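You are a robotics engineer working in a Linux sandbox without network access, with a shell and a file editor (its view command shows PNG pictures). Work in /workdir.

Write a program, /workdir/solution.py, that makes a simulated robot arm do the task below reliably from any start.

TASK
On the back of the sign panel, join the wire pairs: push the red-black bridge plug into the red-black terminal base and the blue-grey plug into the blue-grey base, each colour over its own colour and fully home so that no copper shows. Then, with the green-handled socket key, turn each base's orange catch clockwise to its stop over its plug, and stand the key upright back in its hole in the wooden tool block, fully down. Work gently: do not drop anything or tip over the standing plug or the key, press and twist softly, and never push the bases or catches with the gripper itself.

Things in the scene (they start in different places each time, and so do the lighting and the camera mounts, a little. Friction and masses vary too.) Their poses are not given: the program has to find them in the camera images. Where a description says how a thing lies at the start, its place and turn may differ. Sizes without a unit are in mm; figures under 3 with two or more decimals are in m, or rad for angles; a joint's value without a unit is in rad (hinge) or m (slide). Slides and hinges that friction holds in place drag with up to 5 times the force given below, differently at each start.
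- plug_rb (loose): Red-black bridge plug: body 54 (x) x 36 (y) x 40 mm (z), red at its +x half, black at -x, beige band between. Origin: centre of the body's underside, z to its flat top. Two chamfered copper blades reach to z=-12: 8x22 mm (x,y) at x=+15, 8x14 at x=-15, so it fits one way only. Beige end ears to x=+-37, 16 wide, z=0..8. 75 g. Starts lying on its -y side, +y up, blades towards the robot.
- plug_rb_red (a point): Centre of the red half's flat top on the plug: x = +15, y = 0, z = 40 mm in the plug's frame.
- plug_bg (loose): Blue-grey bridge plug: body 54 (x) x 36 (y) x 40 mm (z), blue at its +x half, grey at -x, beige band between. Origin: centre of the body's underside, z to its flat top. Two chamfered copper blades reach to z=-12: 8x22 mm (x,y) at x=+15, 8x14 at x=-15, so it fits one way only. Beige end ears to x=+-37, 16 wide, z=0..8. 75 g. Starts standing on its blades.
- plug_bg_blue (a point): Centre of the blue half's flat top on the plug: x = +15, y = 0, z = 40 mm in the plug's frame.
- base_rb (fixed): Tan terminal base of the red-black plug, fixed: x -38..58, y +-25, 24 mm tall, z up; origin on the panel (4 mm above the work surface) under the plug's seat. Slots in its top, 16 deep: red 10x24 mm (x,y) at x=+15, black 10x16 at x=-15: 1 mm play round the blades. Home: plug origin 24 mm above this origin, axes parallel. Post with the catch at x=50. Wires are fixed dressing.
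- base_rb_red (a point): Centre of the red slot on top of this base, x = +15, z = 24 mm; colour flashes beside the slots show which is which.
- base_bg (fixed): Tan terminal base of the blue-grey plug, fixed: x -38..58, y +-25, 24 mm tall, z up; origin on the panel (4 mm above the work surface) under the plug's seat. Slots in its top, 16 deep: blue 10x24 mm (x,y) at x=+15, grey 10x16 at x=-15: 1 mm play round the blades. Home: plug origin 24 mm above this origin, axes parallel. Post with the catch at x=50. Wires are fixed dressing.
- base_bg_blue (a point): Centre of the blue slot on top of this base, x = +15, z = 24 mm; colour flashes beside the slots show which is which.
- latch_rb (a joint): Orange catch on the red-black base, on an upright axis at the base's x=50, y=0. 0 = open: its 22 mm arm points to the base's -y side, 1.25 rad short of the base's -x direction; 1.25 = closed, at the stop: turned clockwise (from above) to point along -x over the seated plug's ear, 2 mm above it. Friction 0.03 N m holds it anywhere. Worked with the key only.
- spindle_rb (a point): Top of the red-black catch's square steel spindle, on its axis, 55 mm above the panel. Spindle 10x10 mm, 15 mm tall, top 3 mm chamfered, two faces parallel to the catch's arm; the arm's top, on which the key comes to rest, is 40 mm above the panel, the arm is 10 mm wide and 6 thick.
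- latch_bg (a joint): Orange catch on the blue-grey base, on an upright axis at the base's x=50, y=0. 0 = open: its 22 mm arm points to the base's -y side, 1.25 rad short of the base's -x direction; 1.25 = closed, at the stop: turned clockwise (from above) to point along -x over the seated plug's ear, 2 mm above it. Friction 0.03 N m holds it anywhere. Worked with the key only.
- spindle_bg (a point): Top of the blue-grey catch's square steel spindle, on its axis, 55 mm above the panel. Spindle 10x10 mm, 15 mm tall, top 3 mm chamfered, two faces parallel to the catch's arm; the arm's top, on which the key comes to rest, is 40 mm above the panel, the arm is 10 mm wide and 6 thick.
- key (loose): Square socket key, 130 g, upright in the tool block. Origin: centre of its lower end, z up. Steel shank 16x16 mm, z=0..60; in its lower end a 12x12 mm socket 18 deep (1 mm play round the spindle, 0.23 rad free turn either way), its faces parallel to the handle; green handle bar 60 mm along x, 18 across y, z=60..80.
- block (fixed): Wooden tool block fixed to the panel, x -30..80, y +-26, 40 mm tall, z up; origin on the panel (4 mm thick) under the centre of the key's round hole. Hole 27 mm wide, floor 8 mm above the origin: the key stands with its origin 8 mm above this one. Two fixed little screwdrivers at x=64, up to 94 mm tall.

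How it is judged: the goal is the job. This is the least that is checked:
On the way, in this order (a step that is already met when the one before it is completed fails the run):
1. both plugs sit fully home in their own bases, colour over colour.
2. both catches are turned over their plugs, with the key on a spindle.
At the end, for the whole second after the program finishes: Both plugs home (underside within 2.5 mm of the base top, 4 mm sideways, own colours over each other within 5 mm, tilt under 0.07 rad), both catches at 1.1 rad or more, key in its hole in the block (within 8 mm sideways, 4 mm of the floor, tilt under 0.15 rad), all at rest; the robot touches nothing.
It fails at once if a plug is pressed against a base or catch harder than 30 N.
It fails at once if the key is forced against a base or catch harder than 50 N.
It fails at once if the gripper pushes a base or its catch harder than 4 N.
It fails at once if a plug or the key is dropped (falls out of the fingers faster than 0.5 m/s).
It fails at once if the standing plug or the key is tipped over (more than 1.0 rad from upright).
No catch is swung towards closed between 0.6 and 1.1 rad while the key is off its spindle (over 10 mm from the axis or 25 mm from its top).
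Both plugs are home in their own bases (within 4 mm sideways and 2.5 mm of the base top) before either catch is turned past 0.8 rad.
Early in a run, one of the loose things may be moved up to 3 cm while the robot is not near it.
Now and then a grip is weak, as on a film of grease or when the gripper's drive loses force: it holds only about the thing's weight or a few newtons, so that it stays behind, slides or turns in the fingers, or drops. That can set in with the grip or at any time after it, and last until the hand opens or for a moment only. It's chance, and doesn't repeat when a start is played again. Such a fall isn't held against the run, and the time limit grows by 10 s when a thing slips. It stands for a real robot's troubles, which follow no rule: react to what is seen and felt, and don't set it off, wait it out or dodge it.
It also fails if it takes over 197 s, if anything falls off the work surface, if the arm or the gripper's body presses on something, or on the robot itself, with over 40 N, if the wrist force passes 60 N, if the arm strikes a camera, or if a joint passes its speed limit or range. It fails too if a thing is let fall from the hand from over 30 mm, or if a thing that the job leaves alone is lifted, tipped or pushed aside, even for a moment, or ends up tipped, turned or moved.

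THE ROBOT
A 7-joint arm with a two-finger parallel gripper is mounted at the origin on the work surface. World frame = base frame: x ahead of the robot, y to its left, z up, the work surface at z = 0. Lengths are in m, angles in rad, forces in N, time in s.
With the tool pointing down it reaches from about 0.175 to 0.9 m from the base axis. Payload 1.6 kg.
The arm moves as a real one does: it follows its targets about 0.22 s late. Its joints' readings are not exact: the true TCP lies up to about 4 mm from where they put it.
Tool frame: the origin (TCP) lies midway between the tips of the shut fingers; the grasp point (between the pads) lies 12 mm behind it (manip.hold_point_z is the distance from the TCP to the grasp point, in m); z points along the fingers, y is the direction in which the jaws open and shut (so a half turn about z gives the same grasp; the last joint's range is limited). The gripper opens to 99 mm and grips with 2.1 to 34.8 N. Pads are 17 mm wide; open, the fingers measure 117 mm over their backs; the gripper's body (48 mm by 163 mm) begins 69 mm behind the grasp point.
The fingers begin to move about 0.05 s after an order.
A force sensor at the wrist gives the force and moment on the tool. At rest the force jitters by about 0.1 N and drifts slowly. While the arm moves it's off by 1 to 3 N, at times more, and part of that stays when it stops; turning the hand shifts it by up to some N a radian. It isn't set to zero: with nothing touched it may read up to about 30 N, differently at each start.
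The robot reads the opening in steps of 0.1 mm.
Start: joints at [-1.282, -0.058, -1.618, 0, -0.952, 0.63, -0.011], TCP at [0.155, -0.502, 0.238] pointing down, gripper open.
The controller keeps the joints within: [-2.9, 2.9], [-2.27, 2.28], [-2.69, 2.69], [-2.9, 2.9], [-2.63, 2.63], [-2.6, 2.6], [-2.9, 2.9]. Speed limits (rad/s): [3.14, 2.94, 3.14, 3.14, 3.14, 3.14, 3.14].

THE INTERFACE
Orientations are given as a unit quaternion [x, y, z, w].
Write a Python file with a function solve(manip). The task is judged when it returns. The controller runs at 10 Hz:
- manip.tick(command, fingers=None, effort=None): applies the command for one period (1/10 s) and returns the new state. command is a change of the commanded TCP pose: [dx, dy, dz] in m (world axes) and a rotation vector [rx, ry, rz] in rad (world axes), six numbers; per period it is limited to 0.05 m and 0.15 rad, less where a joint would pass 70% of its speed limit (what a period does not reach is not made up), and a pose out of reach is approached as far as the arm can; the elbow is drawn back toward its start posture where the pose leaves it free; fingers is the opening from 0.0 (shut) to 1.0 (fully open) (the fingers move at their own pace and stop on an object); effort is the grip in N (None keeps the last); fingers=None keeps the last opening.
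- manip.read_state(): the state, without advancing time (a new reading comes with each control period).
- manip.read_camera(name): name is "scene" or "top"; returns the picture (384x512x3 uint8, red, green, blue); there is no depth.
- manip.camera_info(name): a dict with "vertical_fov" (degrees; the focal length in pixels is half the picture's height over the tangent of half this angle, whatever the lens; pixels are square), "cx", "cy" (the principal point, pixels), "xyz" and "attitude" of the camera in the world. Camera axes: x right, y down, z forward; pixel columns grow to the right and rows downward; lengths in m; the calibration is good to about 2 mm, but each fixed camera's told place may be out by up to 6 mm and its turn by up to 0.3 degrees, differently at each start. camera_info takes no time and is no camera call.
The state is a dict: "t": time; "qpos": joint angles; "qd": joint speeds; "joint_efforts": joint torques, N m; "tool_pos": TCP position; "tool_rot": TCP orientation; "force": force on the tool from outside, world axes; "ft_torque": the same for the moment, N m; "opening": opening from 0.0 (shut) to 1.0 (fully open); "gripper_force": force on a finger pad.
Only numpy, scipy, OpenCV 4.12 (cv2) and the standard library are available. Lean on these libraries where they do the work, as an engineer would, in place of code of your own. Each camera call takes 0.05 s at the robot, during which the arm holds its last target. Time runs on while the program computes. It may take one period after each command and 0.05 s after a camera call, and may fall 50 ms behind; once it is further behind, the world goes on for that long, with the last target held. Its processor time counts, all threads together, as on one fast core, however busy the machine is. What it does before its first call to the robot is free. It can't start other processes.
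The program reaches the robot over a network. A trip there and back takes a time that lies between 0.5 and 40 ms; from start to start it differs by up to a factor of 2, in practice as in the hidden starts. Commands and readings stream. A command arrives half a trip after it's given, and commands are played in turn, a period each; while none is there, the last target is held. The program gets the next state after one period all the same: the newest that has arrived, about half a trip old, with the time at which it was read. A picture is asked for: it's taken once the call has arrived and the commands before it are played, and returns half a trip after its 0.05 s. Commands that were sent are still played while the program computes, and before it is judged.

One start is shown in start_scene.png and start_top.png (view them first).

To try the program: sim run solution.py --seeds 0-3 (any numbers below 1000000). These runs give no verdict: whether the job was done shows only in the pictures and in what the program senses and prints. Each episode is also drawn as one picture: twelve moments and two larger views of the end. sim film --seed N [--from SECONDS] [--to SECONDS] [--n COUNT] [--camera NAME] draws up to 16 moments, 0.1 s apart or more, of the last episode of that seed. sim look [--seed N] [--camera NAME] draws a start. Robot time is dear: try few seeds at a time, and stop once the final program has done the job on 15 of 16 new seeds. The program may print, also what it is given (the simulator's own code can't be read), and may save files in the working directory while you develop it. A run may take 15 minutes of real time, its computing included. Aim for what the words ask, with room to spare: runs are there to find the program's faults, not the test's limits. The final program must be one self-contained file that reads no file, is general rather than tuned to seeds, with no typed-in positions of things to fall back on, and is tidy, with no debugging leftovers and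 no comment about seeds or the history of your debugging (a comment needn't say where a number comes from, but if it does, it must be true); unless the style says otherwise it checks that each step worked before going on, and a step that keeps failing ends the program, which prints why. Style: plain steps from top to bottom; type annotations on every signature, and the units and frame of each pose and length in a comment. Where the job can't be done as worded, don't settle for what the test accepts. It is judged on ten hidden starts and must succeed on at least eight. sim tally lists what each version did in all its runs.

View /workdir/start_scene.png

View /workdir/start_top.png

```bash
cd /workdir; ls -la; sim --help; sim run --help; sim look --help; sim film --help; python3 -V; nproc
```

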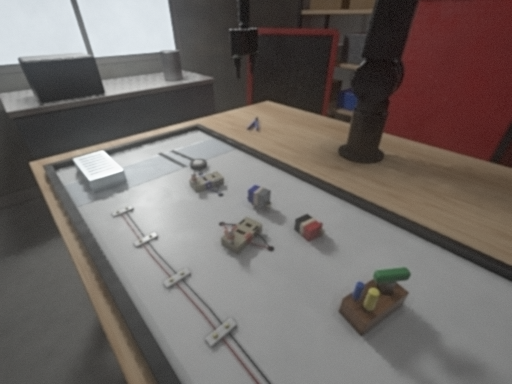

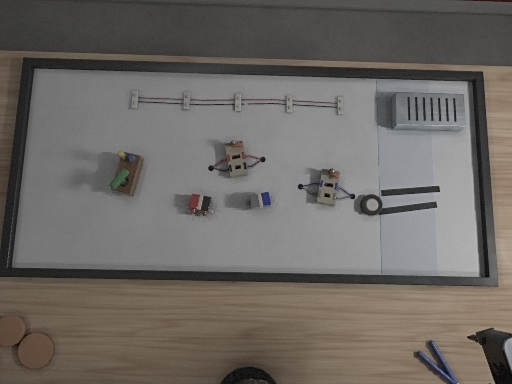

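```text
total 488
drwxr-xr-x  3 agent agent   4096 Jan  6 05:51 .
drwxr-xr-x 23 root  root    4096 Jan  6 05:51 ..
drwxr-xr-x  2 agent agent   4096 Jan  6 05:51 pics
-rw-r--r--  1 agent agent 251872 Jan  1  1970 start_scene.png
-rw-r--r--  1 agent agent 231313 Jan  1  1970 start_top.png
usage: sim [-h] {run,look,film,tally} ...

positional arguments:
  {run,look,film,tally}

options:
  -h, --help            show this help message and exit
usage: sim run [-h] [--seeds SEEDS] [--film] program

positional arguments:
  program

options:
  -h, --help     show this help message and exit
  --seeds SEEDS
  --film
usage: sim look [-h] [--seed SEED] [--camera CAMERA]

options:
  -h, --help       show this help message and exit
  --seed SEED
  --camera CAMERA
usage: sim film [-h] [--seed SEED] [--from START] [--to STOP] [--n N]
                [--camera CAMERA]

options:
  -h, --help       show this help message and exit
  --seed SEED
  --from START
  --to STOP
  --n N
  --camera CAMERA
Python 3.13.15
4
```

```bash
cd /workdir; mkdir -p dev data; cat > dev/probe.py <<'E'
import numpy as np, cv2, pickle, time, os
def solve(manip):
    s=manip.read_state(); print(s)
    print([a for a in dir(manip) if not a.startswith('_')], manip.hold_point_z)
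    d={}
    for c in ("scene","top"):
        print(c,manip.camera_info(c))
        d[c]=(manip.camera_info(c),[manip.read_camera(c) for i in range(4)])
    n=len([f for f in os.listdir('data') if f.startswith('start')])
    pickle.dump(d,open(f'data/start{n}_{int(time.time()*1000)%100000}.pkl','wb'))
E
time sim run dev/probe.py --seeds 0-1; ls pics data; sim look --seed 2; sim tally
```

```text
seed 0: ran (1.87 s)
  peaks (forces smoothed over 0.04 s; joint_speed as a share of its limit): {'wrist_N': 0.02, 'joint_speed': 0.0}
  printed:
    {'t': 0.0, 'qpos': array([-1.28230137e+00, -5.75909736e-02, -1.61771543e+00,  6.23422979e-05,
           -9.51953247e-01,  6.29803746e-01, -1.12968865e-02]), 'qd': array([-0.0034395 , -0.00141611, -0.00272966, -0.00023943,  0.00233239,
            0.00616526,  0.00028364]), 'joint_efforts': array([-1.26551208e-02, -2.04908039e+01,  2.23564246e+01, -5.56727510e-01,
            1.48790216e+00, -9.11249029e-04,  1.18310220e-02]), 'tool_pos': array([ 0.15504495, -0.50146658,  0.23845268]), 'tool_rot': array([ 5.93581504e-01,  8.04773866e-01,  1.11893098e-04, -9.64484911e-05]), 'force': array([  7.17164315,  14.02911182, -23.51440389]), 'ft_torque': array([ 0.48147915, -0.47303664, -0.13649067]), 'gripper_force': 0.0, 'opening': 1.0}
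    ['PlanningError', 'camera_info', 'hold_point_z', 'read_camera', 'read_state', 'tick'] 0.0115
    scene {'vertical_fov': 72.62594109444035, 'cx': 256.6547158825872, 'cy': 194.47191963123376, 'xyz': array([0.92768136, 0.42168403, 0.46713644]), 'attitude': array([ 0.31542373,  0.83227273, -0.42459234, -0.1659859 ])}
    top {'vertical_fov': 46.67270337560737, 'cx': 259.58910489081615, 'cy': 189.6017187963662, 'xyz': array([ 0.34256809, -0.01052131,  1.22085272]), 'attitude': array([-0.70151148,  0.70654066, -0.06668724,  0.06507495])}
seed 1: ran (1.87 s)
  peaks (forces smoothed over 0.04 s; joint_speed as a share of its limit): {'wrist_N': 0.02, 'joint_speed': 0.0}
  printed:
    {'t': 0.0, 'qpos': array([-1.28229942e+00, -5.75891801e-02, -1.61771816e+00,  6.03942558e-05,
           -9.51952694e-01,  6.29808922e-01, -1.13007548e-02]), 'qd': array([-0.0029526 , -0.00017958,  0.00362279,  0.002641  ,  0.00275034,
            0.00363791,  0.00123755]), 'joint_efforts': array([-1.09276068e-02, -2.04779495e+01,  2.23626042e+01, -5.41425850e-01,
            1.49935265e+00,  4.02572010e-03,  1.16297575e-02]), 'tool_pos': array([ 0.15504446, -0.50146412,  0.23845031]), 'tool_rot': array([ 5.93579168e-01,  8.04775589e-01,  1.13871968e-04, -1.00684874e-04]), 'force': array([  2.15691345, -13.19952769,  -6.05878985]), 'ft_torque': array([-0.16672745, -0.01618726, -0.03357672]), 'gripper_force': 0.0, 'opening': 1.0}
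    ['PlanningError', 'camera_info', 'hold_point_z', 'read_camera', 'read_state', 'tick'] 0.0115
    scene {'vertical_fov': 72.62594109444035, 'cx': 256.6547158825872, 'cy': 194.47191963123376, 'xyz': array([0.93088325, 0.39801379, 0.43032043]), 'attitude': array([ 0.33147583,  0.82020855, -0.43097314, -0.17788721])}
    top {'vertical_fov': 46.67270337560737, 'cx': 259.58910489081615, 'cy': 189.6017187963662, 'xyz': array([ 3.24173194e-01, -2.67440330e-04,  1.24256446e+00]), 'attitude': array([-0.69654182,  0.71097294, -0.06777609,  0.0689447 ])}
2 run
data:
start0_41948.pkl
start1_41961.pkl

pics:
picture: /workdir/pics/look_1.png
version 1, dev/probe.py: 2 runs, on seeds 0-1; peak wrist force 0 N, highest fall 0 mm, largest shift of a thing to be left alone 0 mm
The program as it stands hasn't run.

real	0m4.195s
user	0m0.029s
sys	0m0.010s
```

```bash
cd /workdir; sim run dev/probe.py --seeds 2-7 | grep -E "scene|top|seed"; ls data pics; cat > dev/v.py <<'E'
import pickle,glob,cv2,numpy as np
fs=sorted(glob.glob('data/start*'))
for c in ('top','scene'):
    ims=[np.mean(pickle.load(open(f,'rb'))[c][1],0).astype(np.uint8) for f in fs]
    cv2.imwrite(f'dev/all_{c}.png',np.vstack([np.hstack(ims[i:i+3]) for i in (0,3)])[...,::-1])
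d=pickle.load(open(fs[0],'rb'))
a=np.array(d['top'][1],float);print(a.std(0,ddof=1).mean());a2=np.array(d['scene'][1],float);print(a2.std(0,ddof=1).mean())
cv2.imwrite('dev/z.png',cv2.resize(a.mean(0).astype(np.uint8)[120:240,90:370],None,fx=6,fy=6,interpolation=cv2.INTER_CUBIC)[...,::-1])
cv2.imwrite('dev/z2.png',cv2.resize(a2.mean(0).astype(np.uint8)[150:340,170:430],None,fx=6,fy=6,interpolation=cv2.INTER_CUBIC)[...,::-1])
E
python3 dev/v.py
```

View /workdir/dev/all_top.png

View /workdir/dev/all_scene.png

View /workdir/dev/z.png

View /workdir/dev/z2.png

```text
seed 2: ran (1.82 s)
    scene {'vertical_fov': 72.62594109444035, 'cx': 256.6547158825872, 'cy': 194.47191963123376, 'xyz': array([0.94639105, 0.42922798, 0.45198454]), 'attitude': array([ 0.32097993,  0.82353671, -0.43993326, -0.15880147])}
    top {'vertical_fov': 46.67270337560737, 'cx': 259.58910489081615, 'cy': 189.6017187963662, 'xyz': array([0.33543997, 0.01620707, 1.24944354]), 'attitude': array([ 0.70897464, -0.698751  ,  0.0760052 , -0.05766468])}
seed 3: ran (1.82 s)
    scene {'vertical_fov': 72.62594109444035, 'cx': 256.6547158825872, 'cy': 194.47191963123376, 'xyz': array([0.94621351, 0.41240022, 0.45418059]), 'attitude': array([ 0.32423862,  0.82571615, -0.43108845, -0.16499968])}
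    top {'vertical_fov': 46.67270337560737, 'cx': 259.58910489081615, 'cy': 189.6017187963662, 'xyz': array([3.49521180e-01, 2.08290903e-04, 1.24813186e+00]), 'attitude': array([ 0.71275254, -0.69679507,  0.05393249, -0.05959643])}
seed 4: ran (1.87 s)
    scene {'vertical_fov': 72.62594109444035, 'cx': 256.6547158825872, 'cy': 194.47191963123376, 'xyz': array([0.94288231, 0.43739136, 0.45425836]), 'attitude': array([ 0.33320202,  0.81464198, -0.44079683, -0.1761619 ])}
    top {'vertical_fov': 46.67270337560737, 'cx': 259.58910489081615, 'cy': 189.6017187963662, 'xyz': array([ 0.32672132, -0.01259477,  1.24363458]), 'attitude': array([ 0.70770431, -0.69957249,  0.06382826, -0.07535845])}
seed 5: ran (1.82 s)
    scene {'vertical_fov': 72.62594109444035, 'cx': 256.6547158825872, 'cy': 194.47191963123376, 'xyz': array([0.93412126, 0.40876084, 0.45451844]), 'attitude': array([ 0.30097323,  0.83190652, -0.43458487, -0.16876805])}
    top {'vertical_fov': 46.67270337560737, 'cx': 259.58910489081615, 'cy': 189.6017187963662, 'xyz': array([0.3359428 , 0.01097701, 1.23232141]), 'attitude': array([-0.69902043,  0.70925546, -0.07029273,  0.05818988])}
seed 6: ran (1.87 s)
    scene {'vertical_fov': 72.62594109444035, 'cx': 256.6547158825872, 'cy': 194.47191963123376, 'xyz': array([0.92962439, 0.41415529, 0.4601466 ]), 'attitude': array([ 0.32603887,  0.82791101, -0.42424782, -0.16815411])}
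    top {'vertical_fov': 46.67270337560737, 'cx': 259.58910489081615, 'cy': 189.6017187963662, 'xyz': array([ 0.36281707, -0.01497447,  1.23466054]), 'attitude': array([ 0.70821949, -0.70082477,  0.06047195, -0.06010773])}
seed 7: ran (1.83 s)
    scene {'vertical_fov': 72.62594109444035, 'cx': 256.6547158825872, 'cy': 194.47191963123376, 'xyz': array([0.92000806, 0.4062327 , 0.42925615]), 'attitude': array([ 0.32041658,  0.8212159 , -0.44403269, -0.16053856])}
    top {'vertical_fov': 46.67270337560737, 'cx': 259.58910489081615, 'cy': 189.6017187963662, 'xyz': array([ 0.32326848, -0.0091226 ,  1.22532358]), 'attitude': array([ 0.71310849, -0.69387105,  0.065594  , -0.07560876])}
data:
start0_41948.pkl
start1_41961.pkl
start2_60252.pkl
start3_60608.pkl
start4_60820.pkl
start5_61076.pkl
start6_63982.pkl
start7_64404.pkl

pics:
look_1.png
1.495245177194999
1.653321548879716
```

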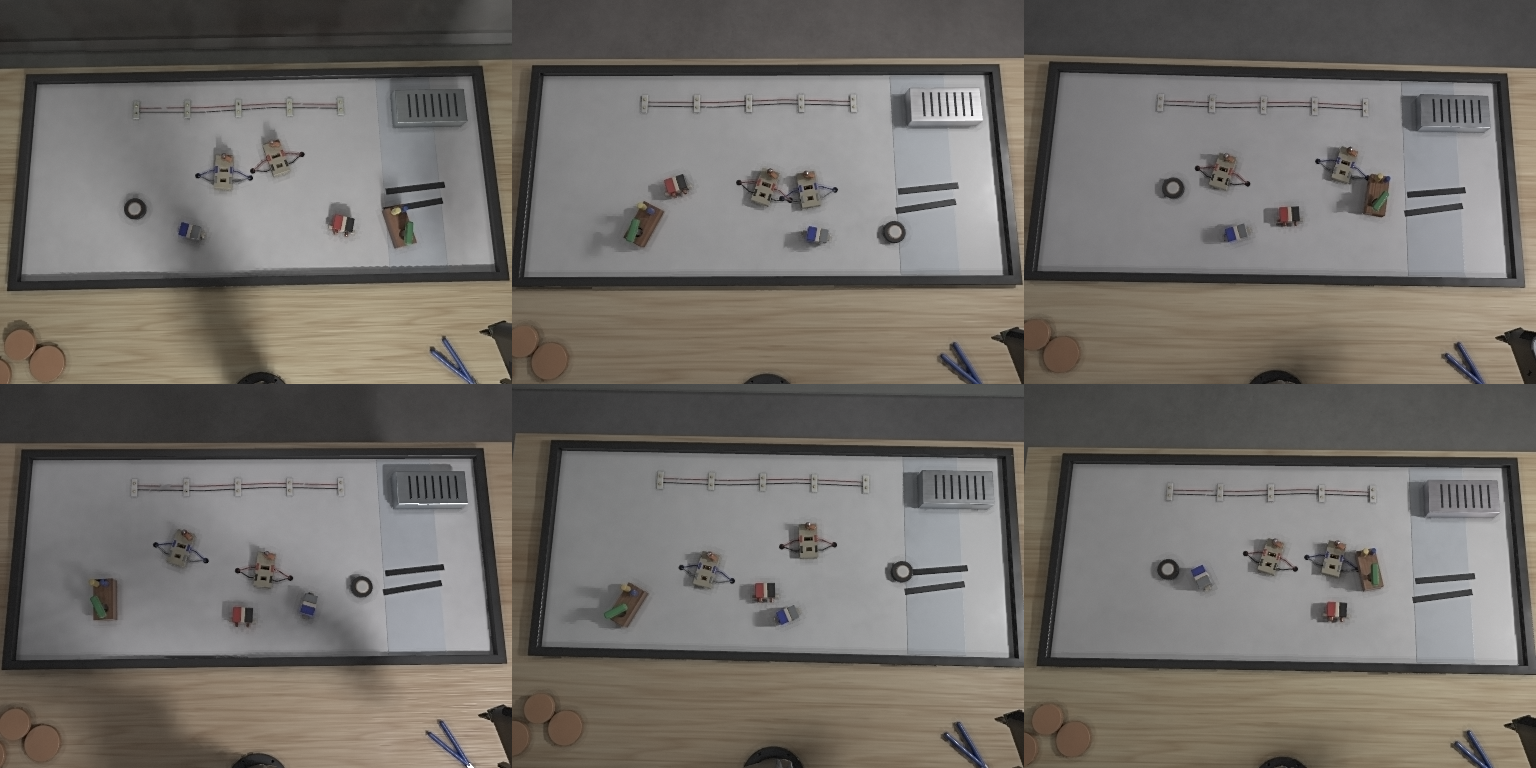

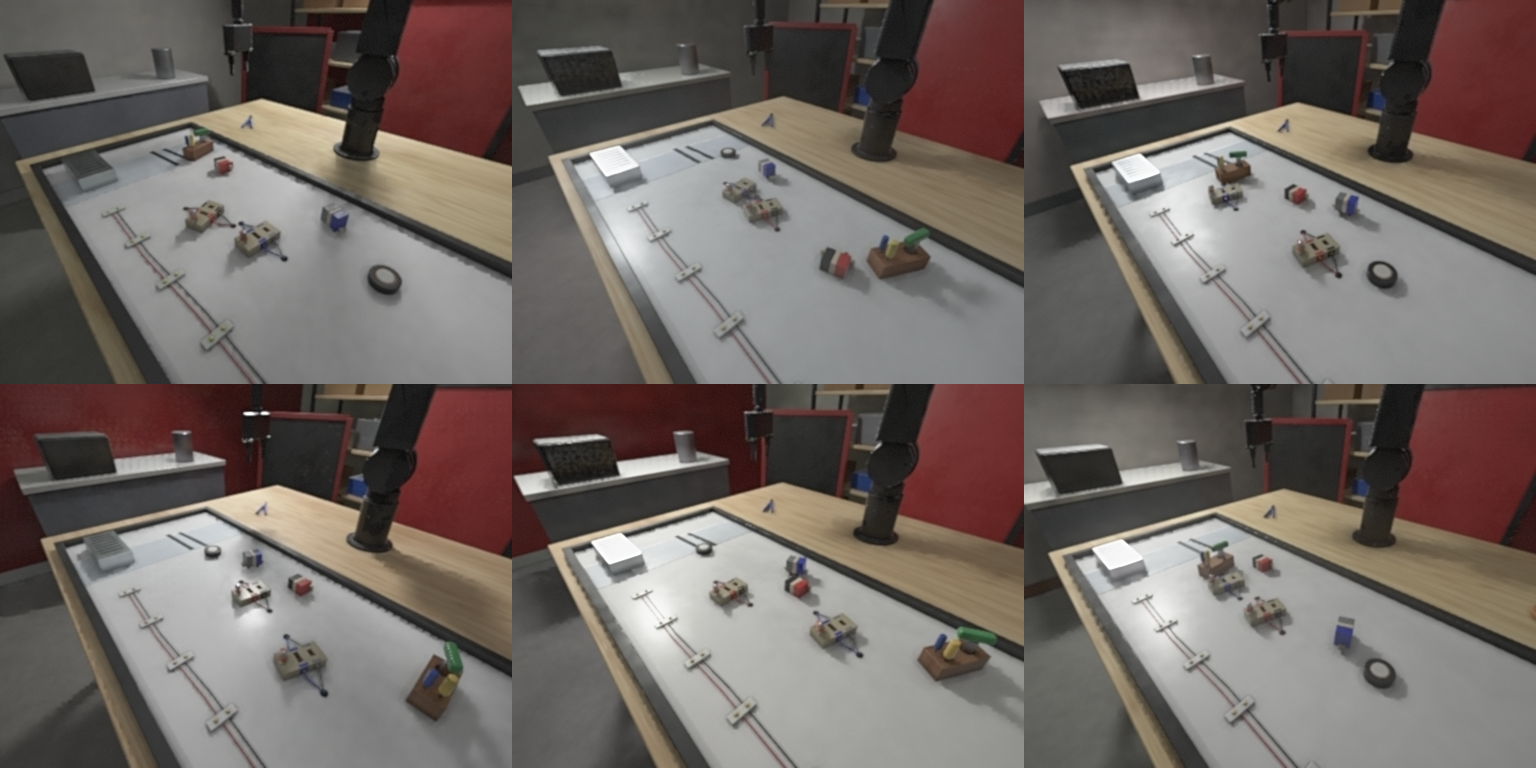

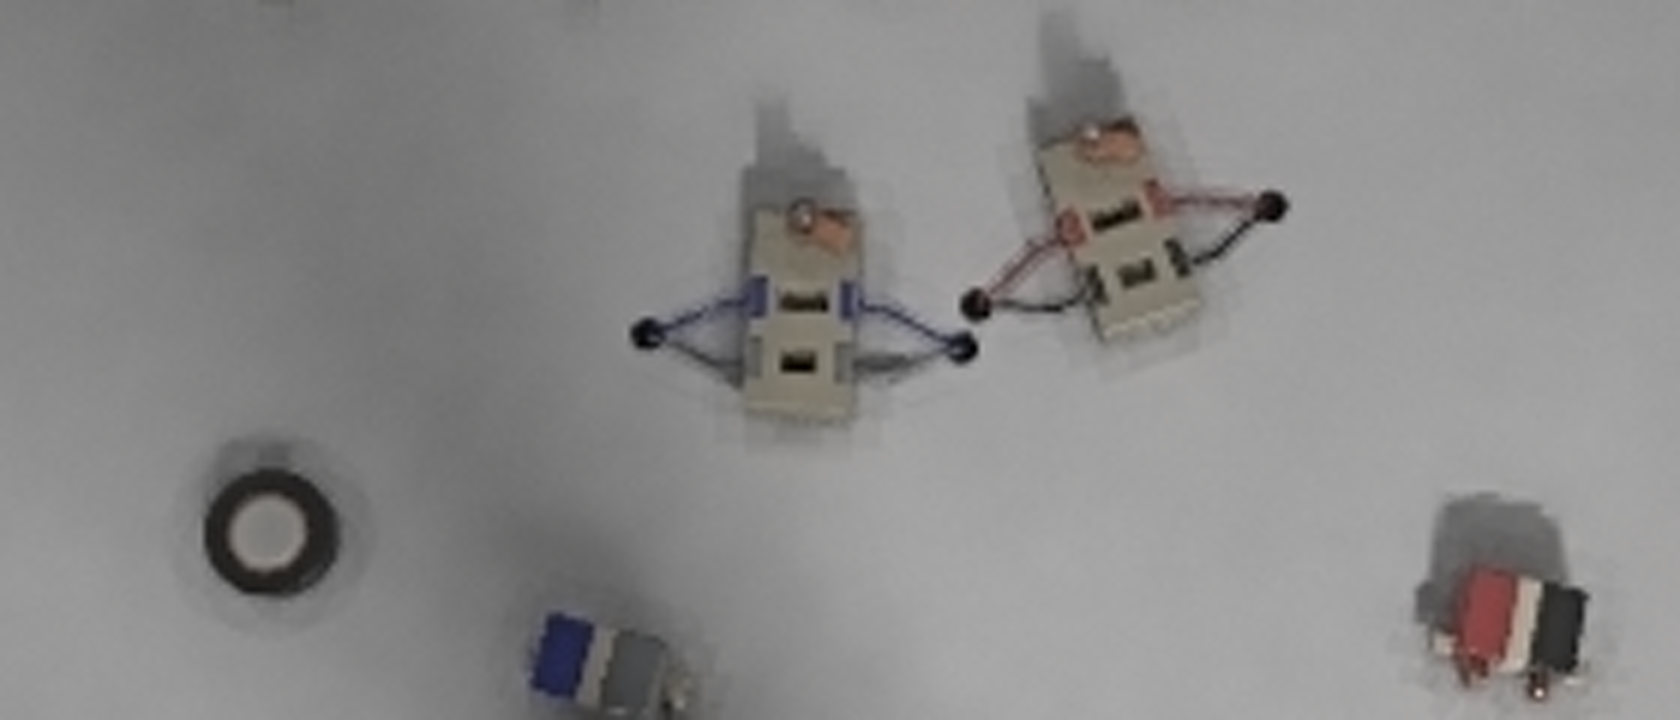

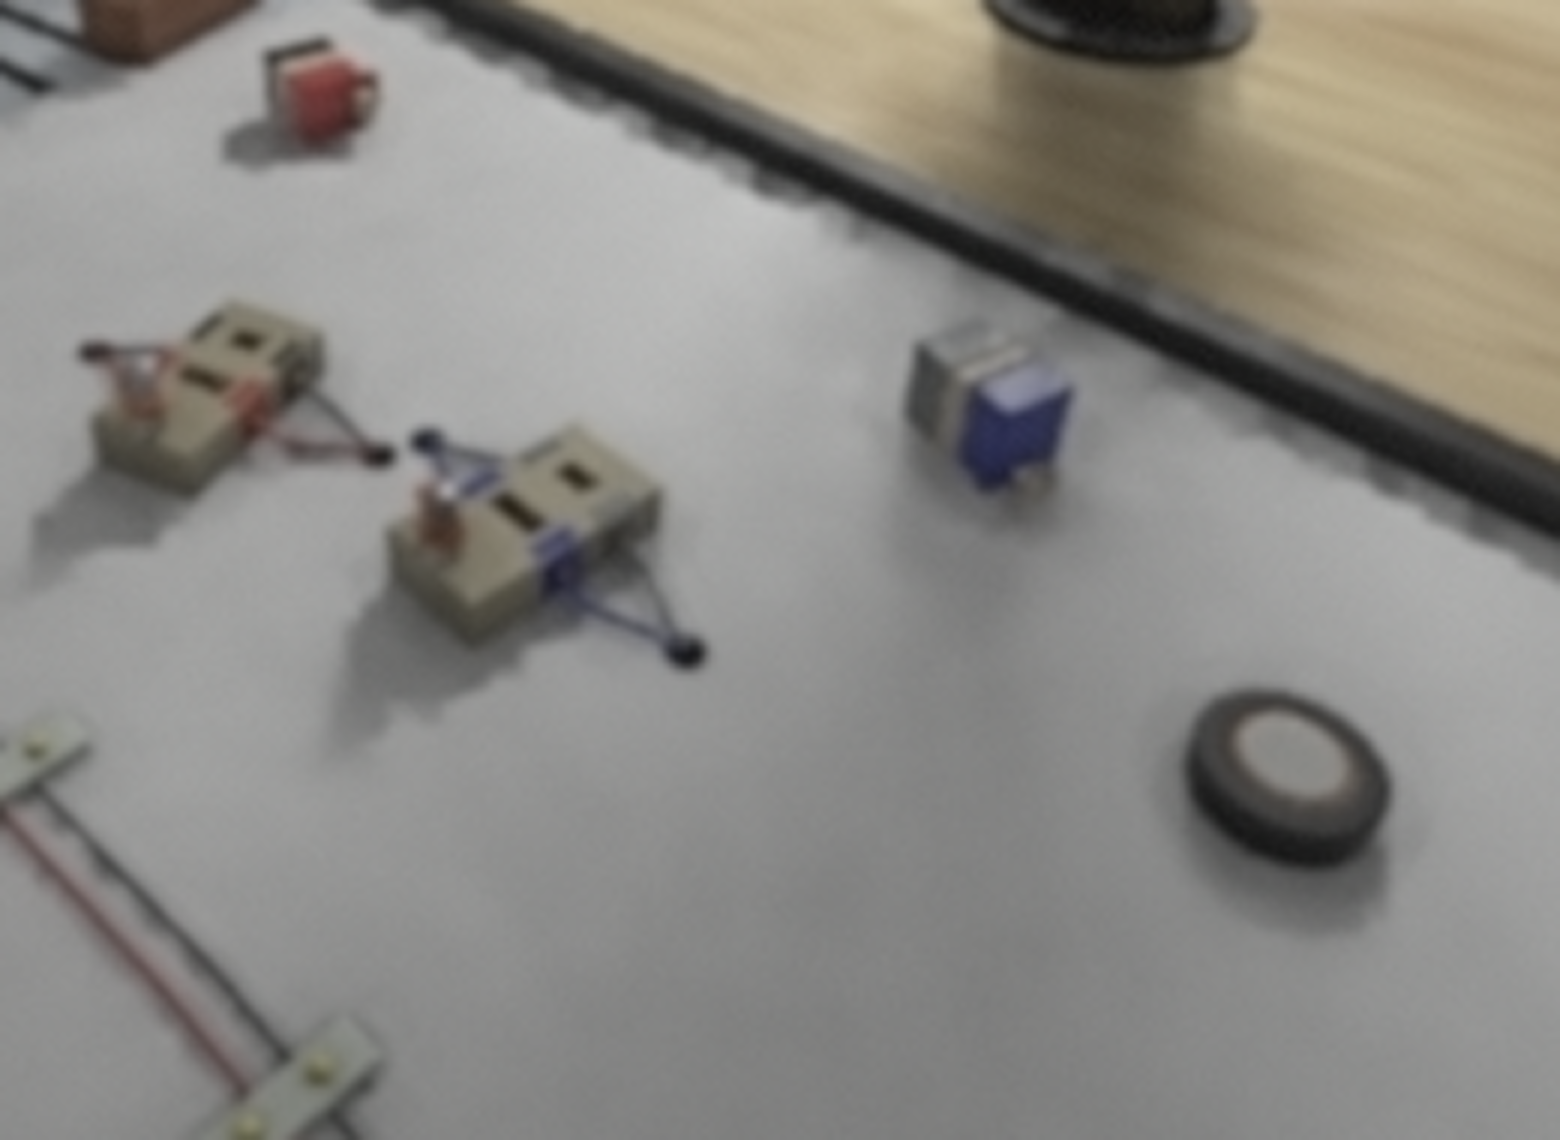

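```bash
cd /workdir; cat > dev/probe2.py <<'E'
import numpy as np, cv2, pickle, time, os
from scipy.spatial.transform import Rotation as R
def solve(manip):
    log=[];shots=[]
    s=manip.read_state(); P=s['tool_pos'].copy(); Q=R.from_quat(s['tool_rot'])
    def tick(dp=np.zeros(3),dr=np.zeros(3),f=None,e=None):
        nonlocal P,Q,s
        s=manip.tick(np.r_[dp,dr],f,e); P=P+dp; Q=R.from_rotvec(dr)*Q
        log.append(dict(s,P=P.copy(),Q=Q.as_quat()))
    def go(p,q,v=.25,w=.9,f=None):
        dp=np.array(p)-P; dr=(q*Q.inv()).as_rotvec()
        n=int(max(np.linalg.norm(dp)/v,np.linalg.norm(dr)/w)*15)+2
        u=np.diff((1-np.cos(np.linspace(0,np.pi,n+1)))/2)
        for k in u: tick(dp*k,dr*k,f)
        for k in range(8): tick()
        print(round(s['t'],1),p,'err',np.round((s['tool_pos']-P)*1e3,2),np.round((R.from_quat(s['tool_rot'])*Q.inv()).as_rotvec(),4),'q',np.round(s['qpos'],2),'F',np.round(s['force'],1))
    def shot(): shots.append((dict(s),{c:manip.read_camera(c) for c in('top','scene')}))
    def ori(yaw,tilt=0,az=0): # tilt: tool z leans toward azimuth az
        return R.from_rotvec(tilt*np.array([np.sin(az),-np.cos(az),0]))*R.from_euler('z',yaw)*R.from_euler('x',np.pi)
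    print(Q.as_matrix().round(2))
    shot()
    go([.4,-.2,.22],ori(np.pi)); shot()
    go([.45,0,.15],ori(np.pi)); shot()
    go([.45,0,.15],ori(np.pi,.78,np.pi)); shot()
    go([.35,-.25,.15],ori(np.pi,.78,np.pi)); shot()
    go([.35,.25,.15],ori(np.pi,.78,np.pi)); shot()
    go([.45,.25,.15],ori(np.pi,.78,0)); shot()
    go([.45,0,.15],ori(np.pi,.78,0)); shot()
    go([.55,0,.15],ori(np.pi,1.3,0)); shot()
    go([.5,0,.15],ori(np.pi/2,.78,np.pi/2)); shot()
    go([.5,0,.15],ori(np.pi/2,.78,-np.pi/2)); shot()
    go([.7,.27,.25],ori(np.pi+.55)); shot()
    go([.7,.27,.25],ori(np.pi+.55),f=.5); shot()
    go([.7,.27,.25],ori(np.pi+.55),f=0); shot()
    go([.7,.27,.25],ori(np.pi/2+.55),f=0); shot()
    go([.5,.15,.15],ori(np.pi),f=0); shot()
    go([.5,.18,.015],ori(np.pi),f=0); shot()
    f0=s['force'].copy()
    for i in range(100):
        tick(np.array([0,0,-.0003])); d=s['force']-f0
        print(np.round(P[2]*1e3,2),np.round(s['tool_pos']*1e3,2),d.round(2))
        if d[2]>10: break
    for i in range(6): tick(); print(np.round(P[2]*1e3,2),np.round(s['tool_pos']*1e3,2),(s['force']-f0).round(2))
    for i in range(15): tick(np.array([.0003,0,0])); print(np.round(P*1e3,2),np.round(s['tool_pos']*1e3,2),(s['force']-f0).round(2))
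    go([.5,.18,.1],ori(np.pi),f=1)
    pickle.dump((log,shots,{c:manip.camera_info(c) for c in('top','scene')}),open('data/p2.pkl','wb'))
E
time sim run dev/probe2.py --seeds 0; ls pics
```

```text
seed 0: ran (53.79 s, 0.05 s of it while the program computed)
  peaks (forces smoothed over 0.04 s; joint_speed as a share of its limit): {'wrist_N': 27.45, 'joint_speed': 0.69}
  printed:
    [[-0.3   0.96 -0.  ]
     [ 0.96  0.3   0.  ]
     [ 0.    0.   -1.  ]]
    3.4 [0.4, -0.2, 0.22] err [-0.04 -0.19  0.04] [-0.0001 -0.0003 -0.0002] q [-0.48 -0.25 -1.82  0.   -1.02  0.56 -0.48] F [  6.4  13.7 -23.6]
    5.9 [0.45, 0, 0.15] err [-0.09 -0.18 -0.03] [ 0.0001 -0.0002 -0.0003] q [-0.01 -0.21 -1.92  0.   -0.96  0.47 -0.01] F [  6.4  13.5 -23.4]
    8.3 [0.45, 0, 0.15] err [-0.29 -0.1   0.3 ] [-0.      0.0002  0.0001] q [-0.01  0.48 -1.32 -0.01 -1.05  1.07 -0.01] F [  6.6  13.3 -23. ]
    11.1 [0.35, -0.25, 0.15] err [ 0.08 -0.04  0.03] [-0.     -0.0004  0.0002] q [-0.38  0.37 -1.48 -0.29 -1.06  0.96 -0.4 ] F [  6.6  13.7 -23.2]
    15.2 [0.35, 0.25, 0.15] err [ 0.01 -0.17  0.05] [-0.0001 -0.0003 -0.    ] q [ 0.36  0.37 -1.47  0.28 -1.06  0.96  0.39] F [  6.6  13.3 -23.1]
    19.0 [0.45, 0.25, 0.15] err [ 0.03 -0.05  0.02] [ 0.0002 -0.0003  0.    ] q [ 0.98 -0.5  -2.39 -0.82 -0.79  0.14  1.38] F [  6.7  13.6 -24. ]
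    21.6 [0.45, 0, 0.15] err [-0.04  0.16  0.02] [-0.0002 -0.0002  0.0006] q [-0.05 -0.86 -2.49  0.06 -1.16 -0.43 -0.08] F [  6.7  13.9 -24. ]
    23.6 [0.55, 0, 0.15] err [-11.88  -5.87  -3.27] [-0.0031  0.0642 -0.0243] q [-0.02 -0.68 -2.68  0.02 -0.68 -0.78 -0.02] F [  7.2  14.  -24.1]
    28.7 [0.5, 0, 0.15] err [-20.69   3.4   -8.34] [-0.0539 -0.1053  0.0873] q [-0.55  0.37 -1.55  0.61 -1.78 -0.15  0.8 ] F [  7.5  14.2 -23.1]
    32.4 [0.5, 0, 0.15] err [-19.2    2.07  -7.4 ] [-0.0582  0.0861  0.1094] q [ 0.58  0.23 -1.75 -0.69 -1.19  0.47  2.12] F [  7.3  13.8 -23.9]
    37.1 [0.7, 0.27, 0.25] err [-19.1    1.77  -7.45] [ 0.0433 -0.0419  0.1382] q [ 0.36  0.44 -1.08  0.03 -0.79  0.78 -0.33] F [  6.3  13.1 -23.6]
    38.3 [0.7, 0.27, 0.25] err [-19.2    1.7   -7.48] [ 0.0433 -0.0418  0.1382] q [ 0.36  0.43 -1.09  0.03 -0.78  0.79 -0.33] F [  6.5  13.2 -23.5]
    39.4 [0.7, 0.27, 0.25] err [-19.2    1.69  -7.48] [ 0.0434 -0.0418  0.1381] q [ 0.36  0.43 -1.09  0.03 -0.77  0.8  -0.33] F [  6.5  13.1 -23.3]
    43.2 [0.7, 0.27, 0.25] err [-19.28   1.7   -7.42] [-0.0418 -0.0432  0.1382] q [ 0.4   0.45 -1.07 -0.05 -0.76  0.83  1.28] F [  6.9  14.3 -23.4]
    46.0 [0.5, 0.15, 0.15] err [-19.15   1.76  -7.48] [ 0.0151 -0.0583  0.1382] q [ 0.29 -0.11 -1.85  0.   -0.89  0.45  0.15] F [  6.3  13.7 -23.5]
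    48.0 [0.5, 0.18, 0.015] err [-19.08   1.74  -7.25] [ 0.0152 -0.0587  0.1381] q [ 0.35  0.08 -1.95 -0.   -0.74  0.3   0.21] F [  6.6  13.6 -23.5]
    14.7 [480.83 181.73   7.58] [-0.26 -0.04  0.13]
    14.4 [480.83 181.74   7.5 ] [-0.   -0.11  0.39]
    14.1 [480.84 181.74   7.3 ] [-0.09  0.    0.25]
    13.8 [480.85 181.75   7.15] [-0.86 -0.17  3.21]
    13.5 [480.86 181.75   7.09] [-1.17 -0.59  5.6 ]
    13.2 [480.87 181.75   7.03] [-1.88 -0.61  8.65]
    12.9 [480.88 181.75   6.98] [-2.54 -0.75 11.12]
    12.9 [480.88 181.75   6.95] [-2.87 -0.96 13.77]
    12.9 [480.88 181.75   6.93] [-3.46 -1.05 14.89]
    12.9 [480.88 181.75   6.92] [-3.54 -1.12 15.55]
    12.9 [480.89 181.75   6.92] [-3.61 -0.91 15.55]
    12.9 [480.89 181.75   6.92] [-3.68 -0.87 15.44]
    12.9 [480.89 181.75   6.92] [-3.87 -1.06 15.59]
    [500.3 180.   12.9] [480.89 181.75   6.92] [-3.86 -1.06 15.75]
    [500.6 180.   12.9] [480.9  181.76   6.91] [-4.52 -1.24 16.31]
    [500.9 180.   12.9] [480.91 181.76   6.9 ] [-5.09 -1.35 17.25]
    [501.2 180.   12.9] [480.91 181.76   6.88] [-5.72 -1.74 17.82]
    [501.5 180.   12.9] [480.92 181.76   6.87] [-6.37 -1.75 18.52]
    [501.8 180.   12.9] [480.92 181.76   6.86] [-6.8  -2.04 19.13]
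    [502.1 180.   12.9] [480.93 181.77   6.85] [-7.11 -1.93 19.62]
    [502.4 180.   12.9] [480.93 181.77   6.84] [-7.61 -2.22 20.43]
    [502.7 180.   12.9] [480.93 181.77   6.83] [-8.3  -2.37 21.  ]
    [503.  180.   12.9] [480.93 181.77   6.82] [-8.96 -2.46 21.37]
    [503.3 180.   12.9] [480.95 181.76   6.82] [-9.69 -1.61 21.92]
    [503.6 180.   12.9] [480.96 181.75   6.81] [-10.21  -1.17  22.71]
    [503.9 180.   12.9] [480.96 181.74   6.8 ] [-11.01  -0.89  23.5 ]
    [504.2 180.   12.9] [480.96 181.74   6.79] [-11.55  -0.86  23.88]
    [504.5 180.   12.9] [480.98 181.74   6.78] [-12.16  -0.71  24.41]
    52.4 [0.5, 0.18, 0.1] err [-19.3    1.66  -7.71] [ 0.0149 -0.0579  0.1382] q [ 0.35 -0.03 -1.88 -0.   -0.83  0.4   0.21] F [  6.2  13.6 -23.5]
seed 0 drawn, picture: /workdir/pics/film_9_0.png
1 run
film_9_0.png
look_1.png

real	0m28.265s
user	0m0.024s
sys	0m0.008s
```

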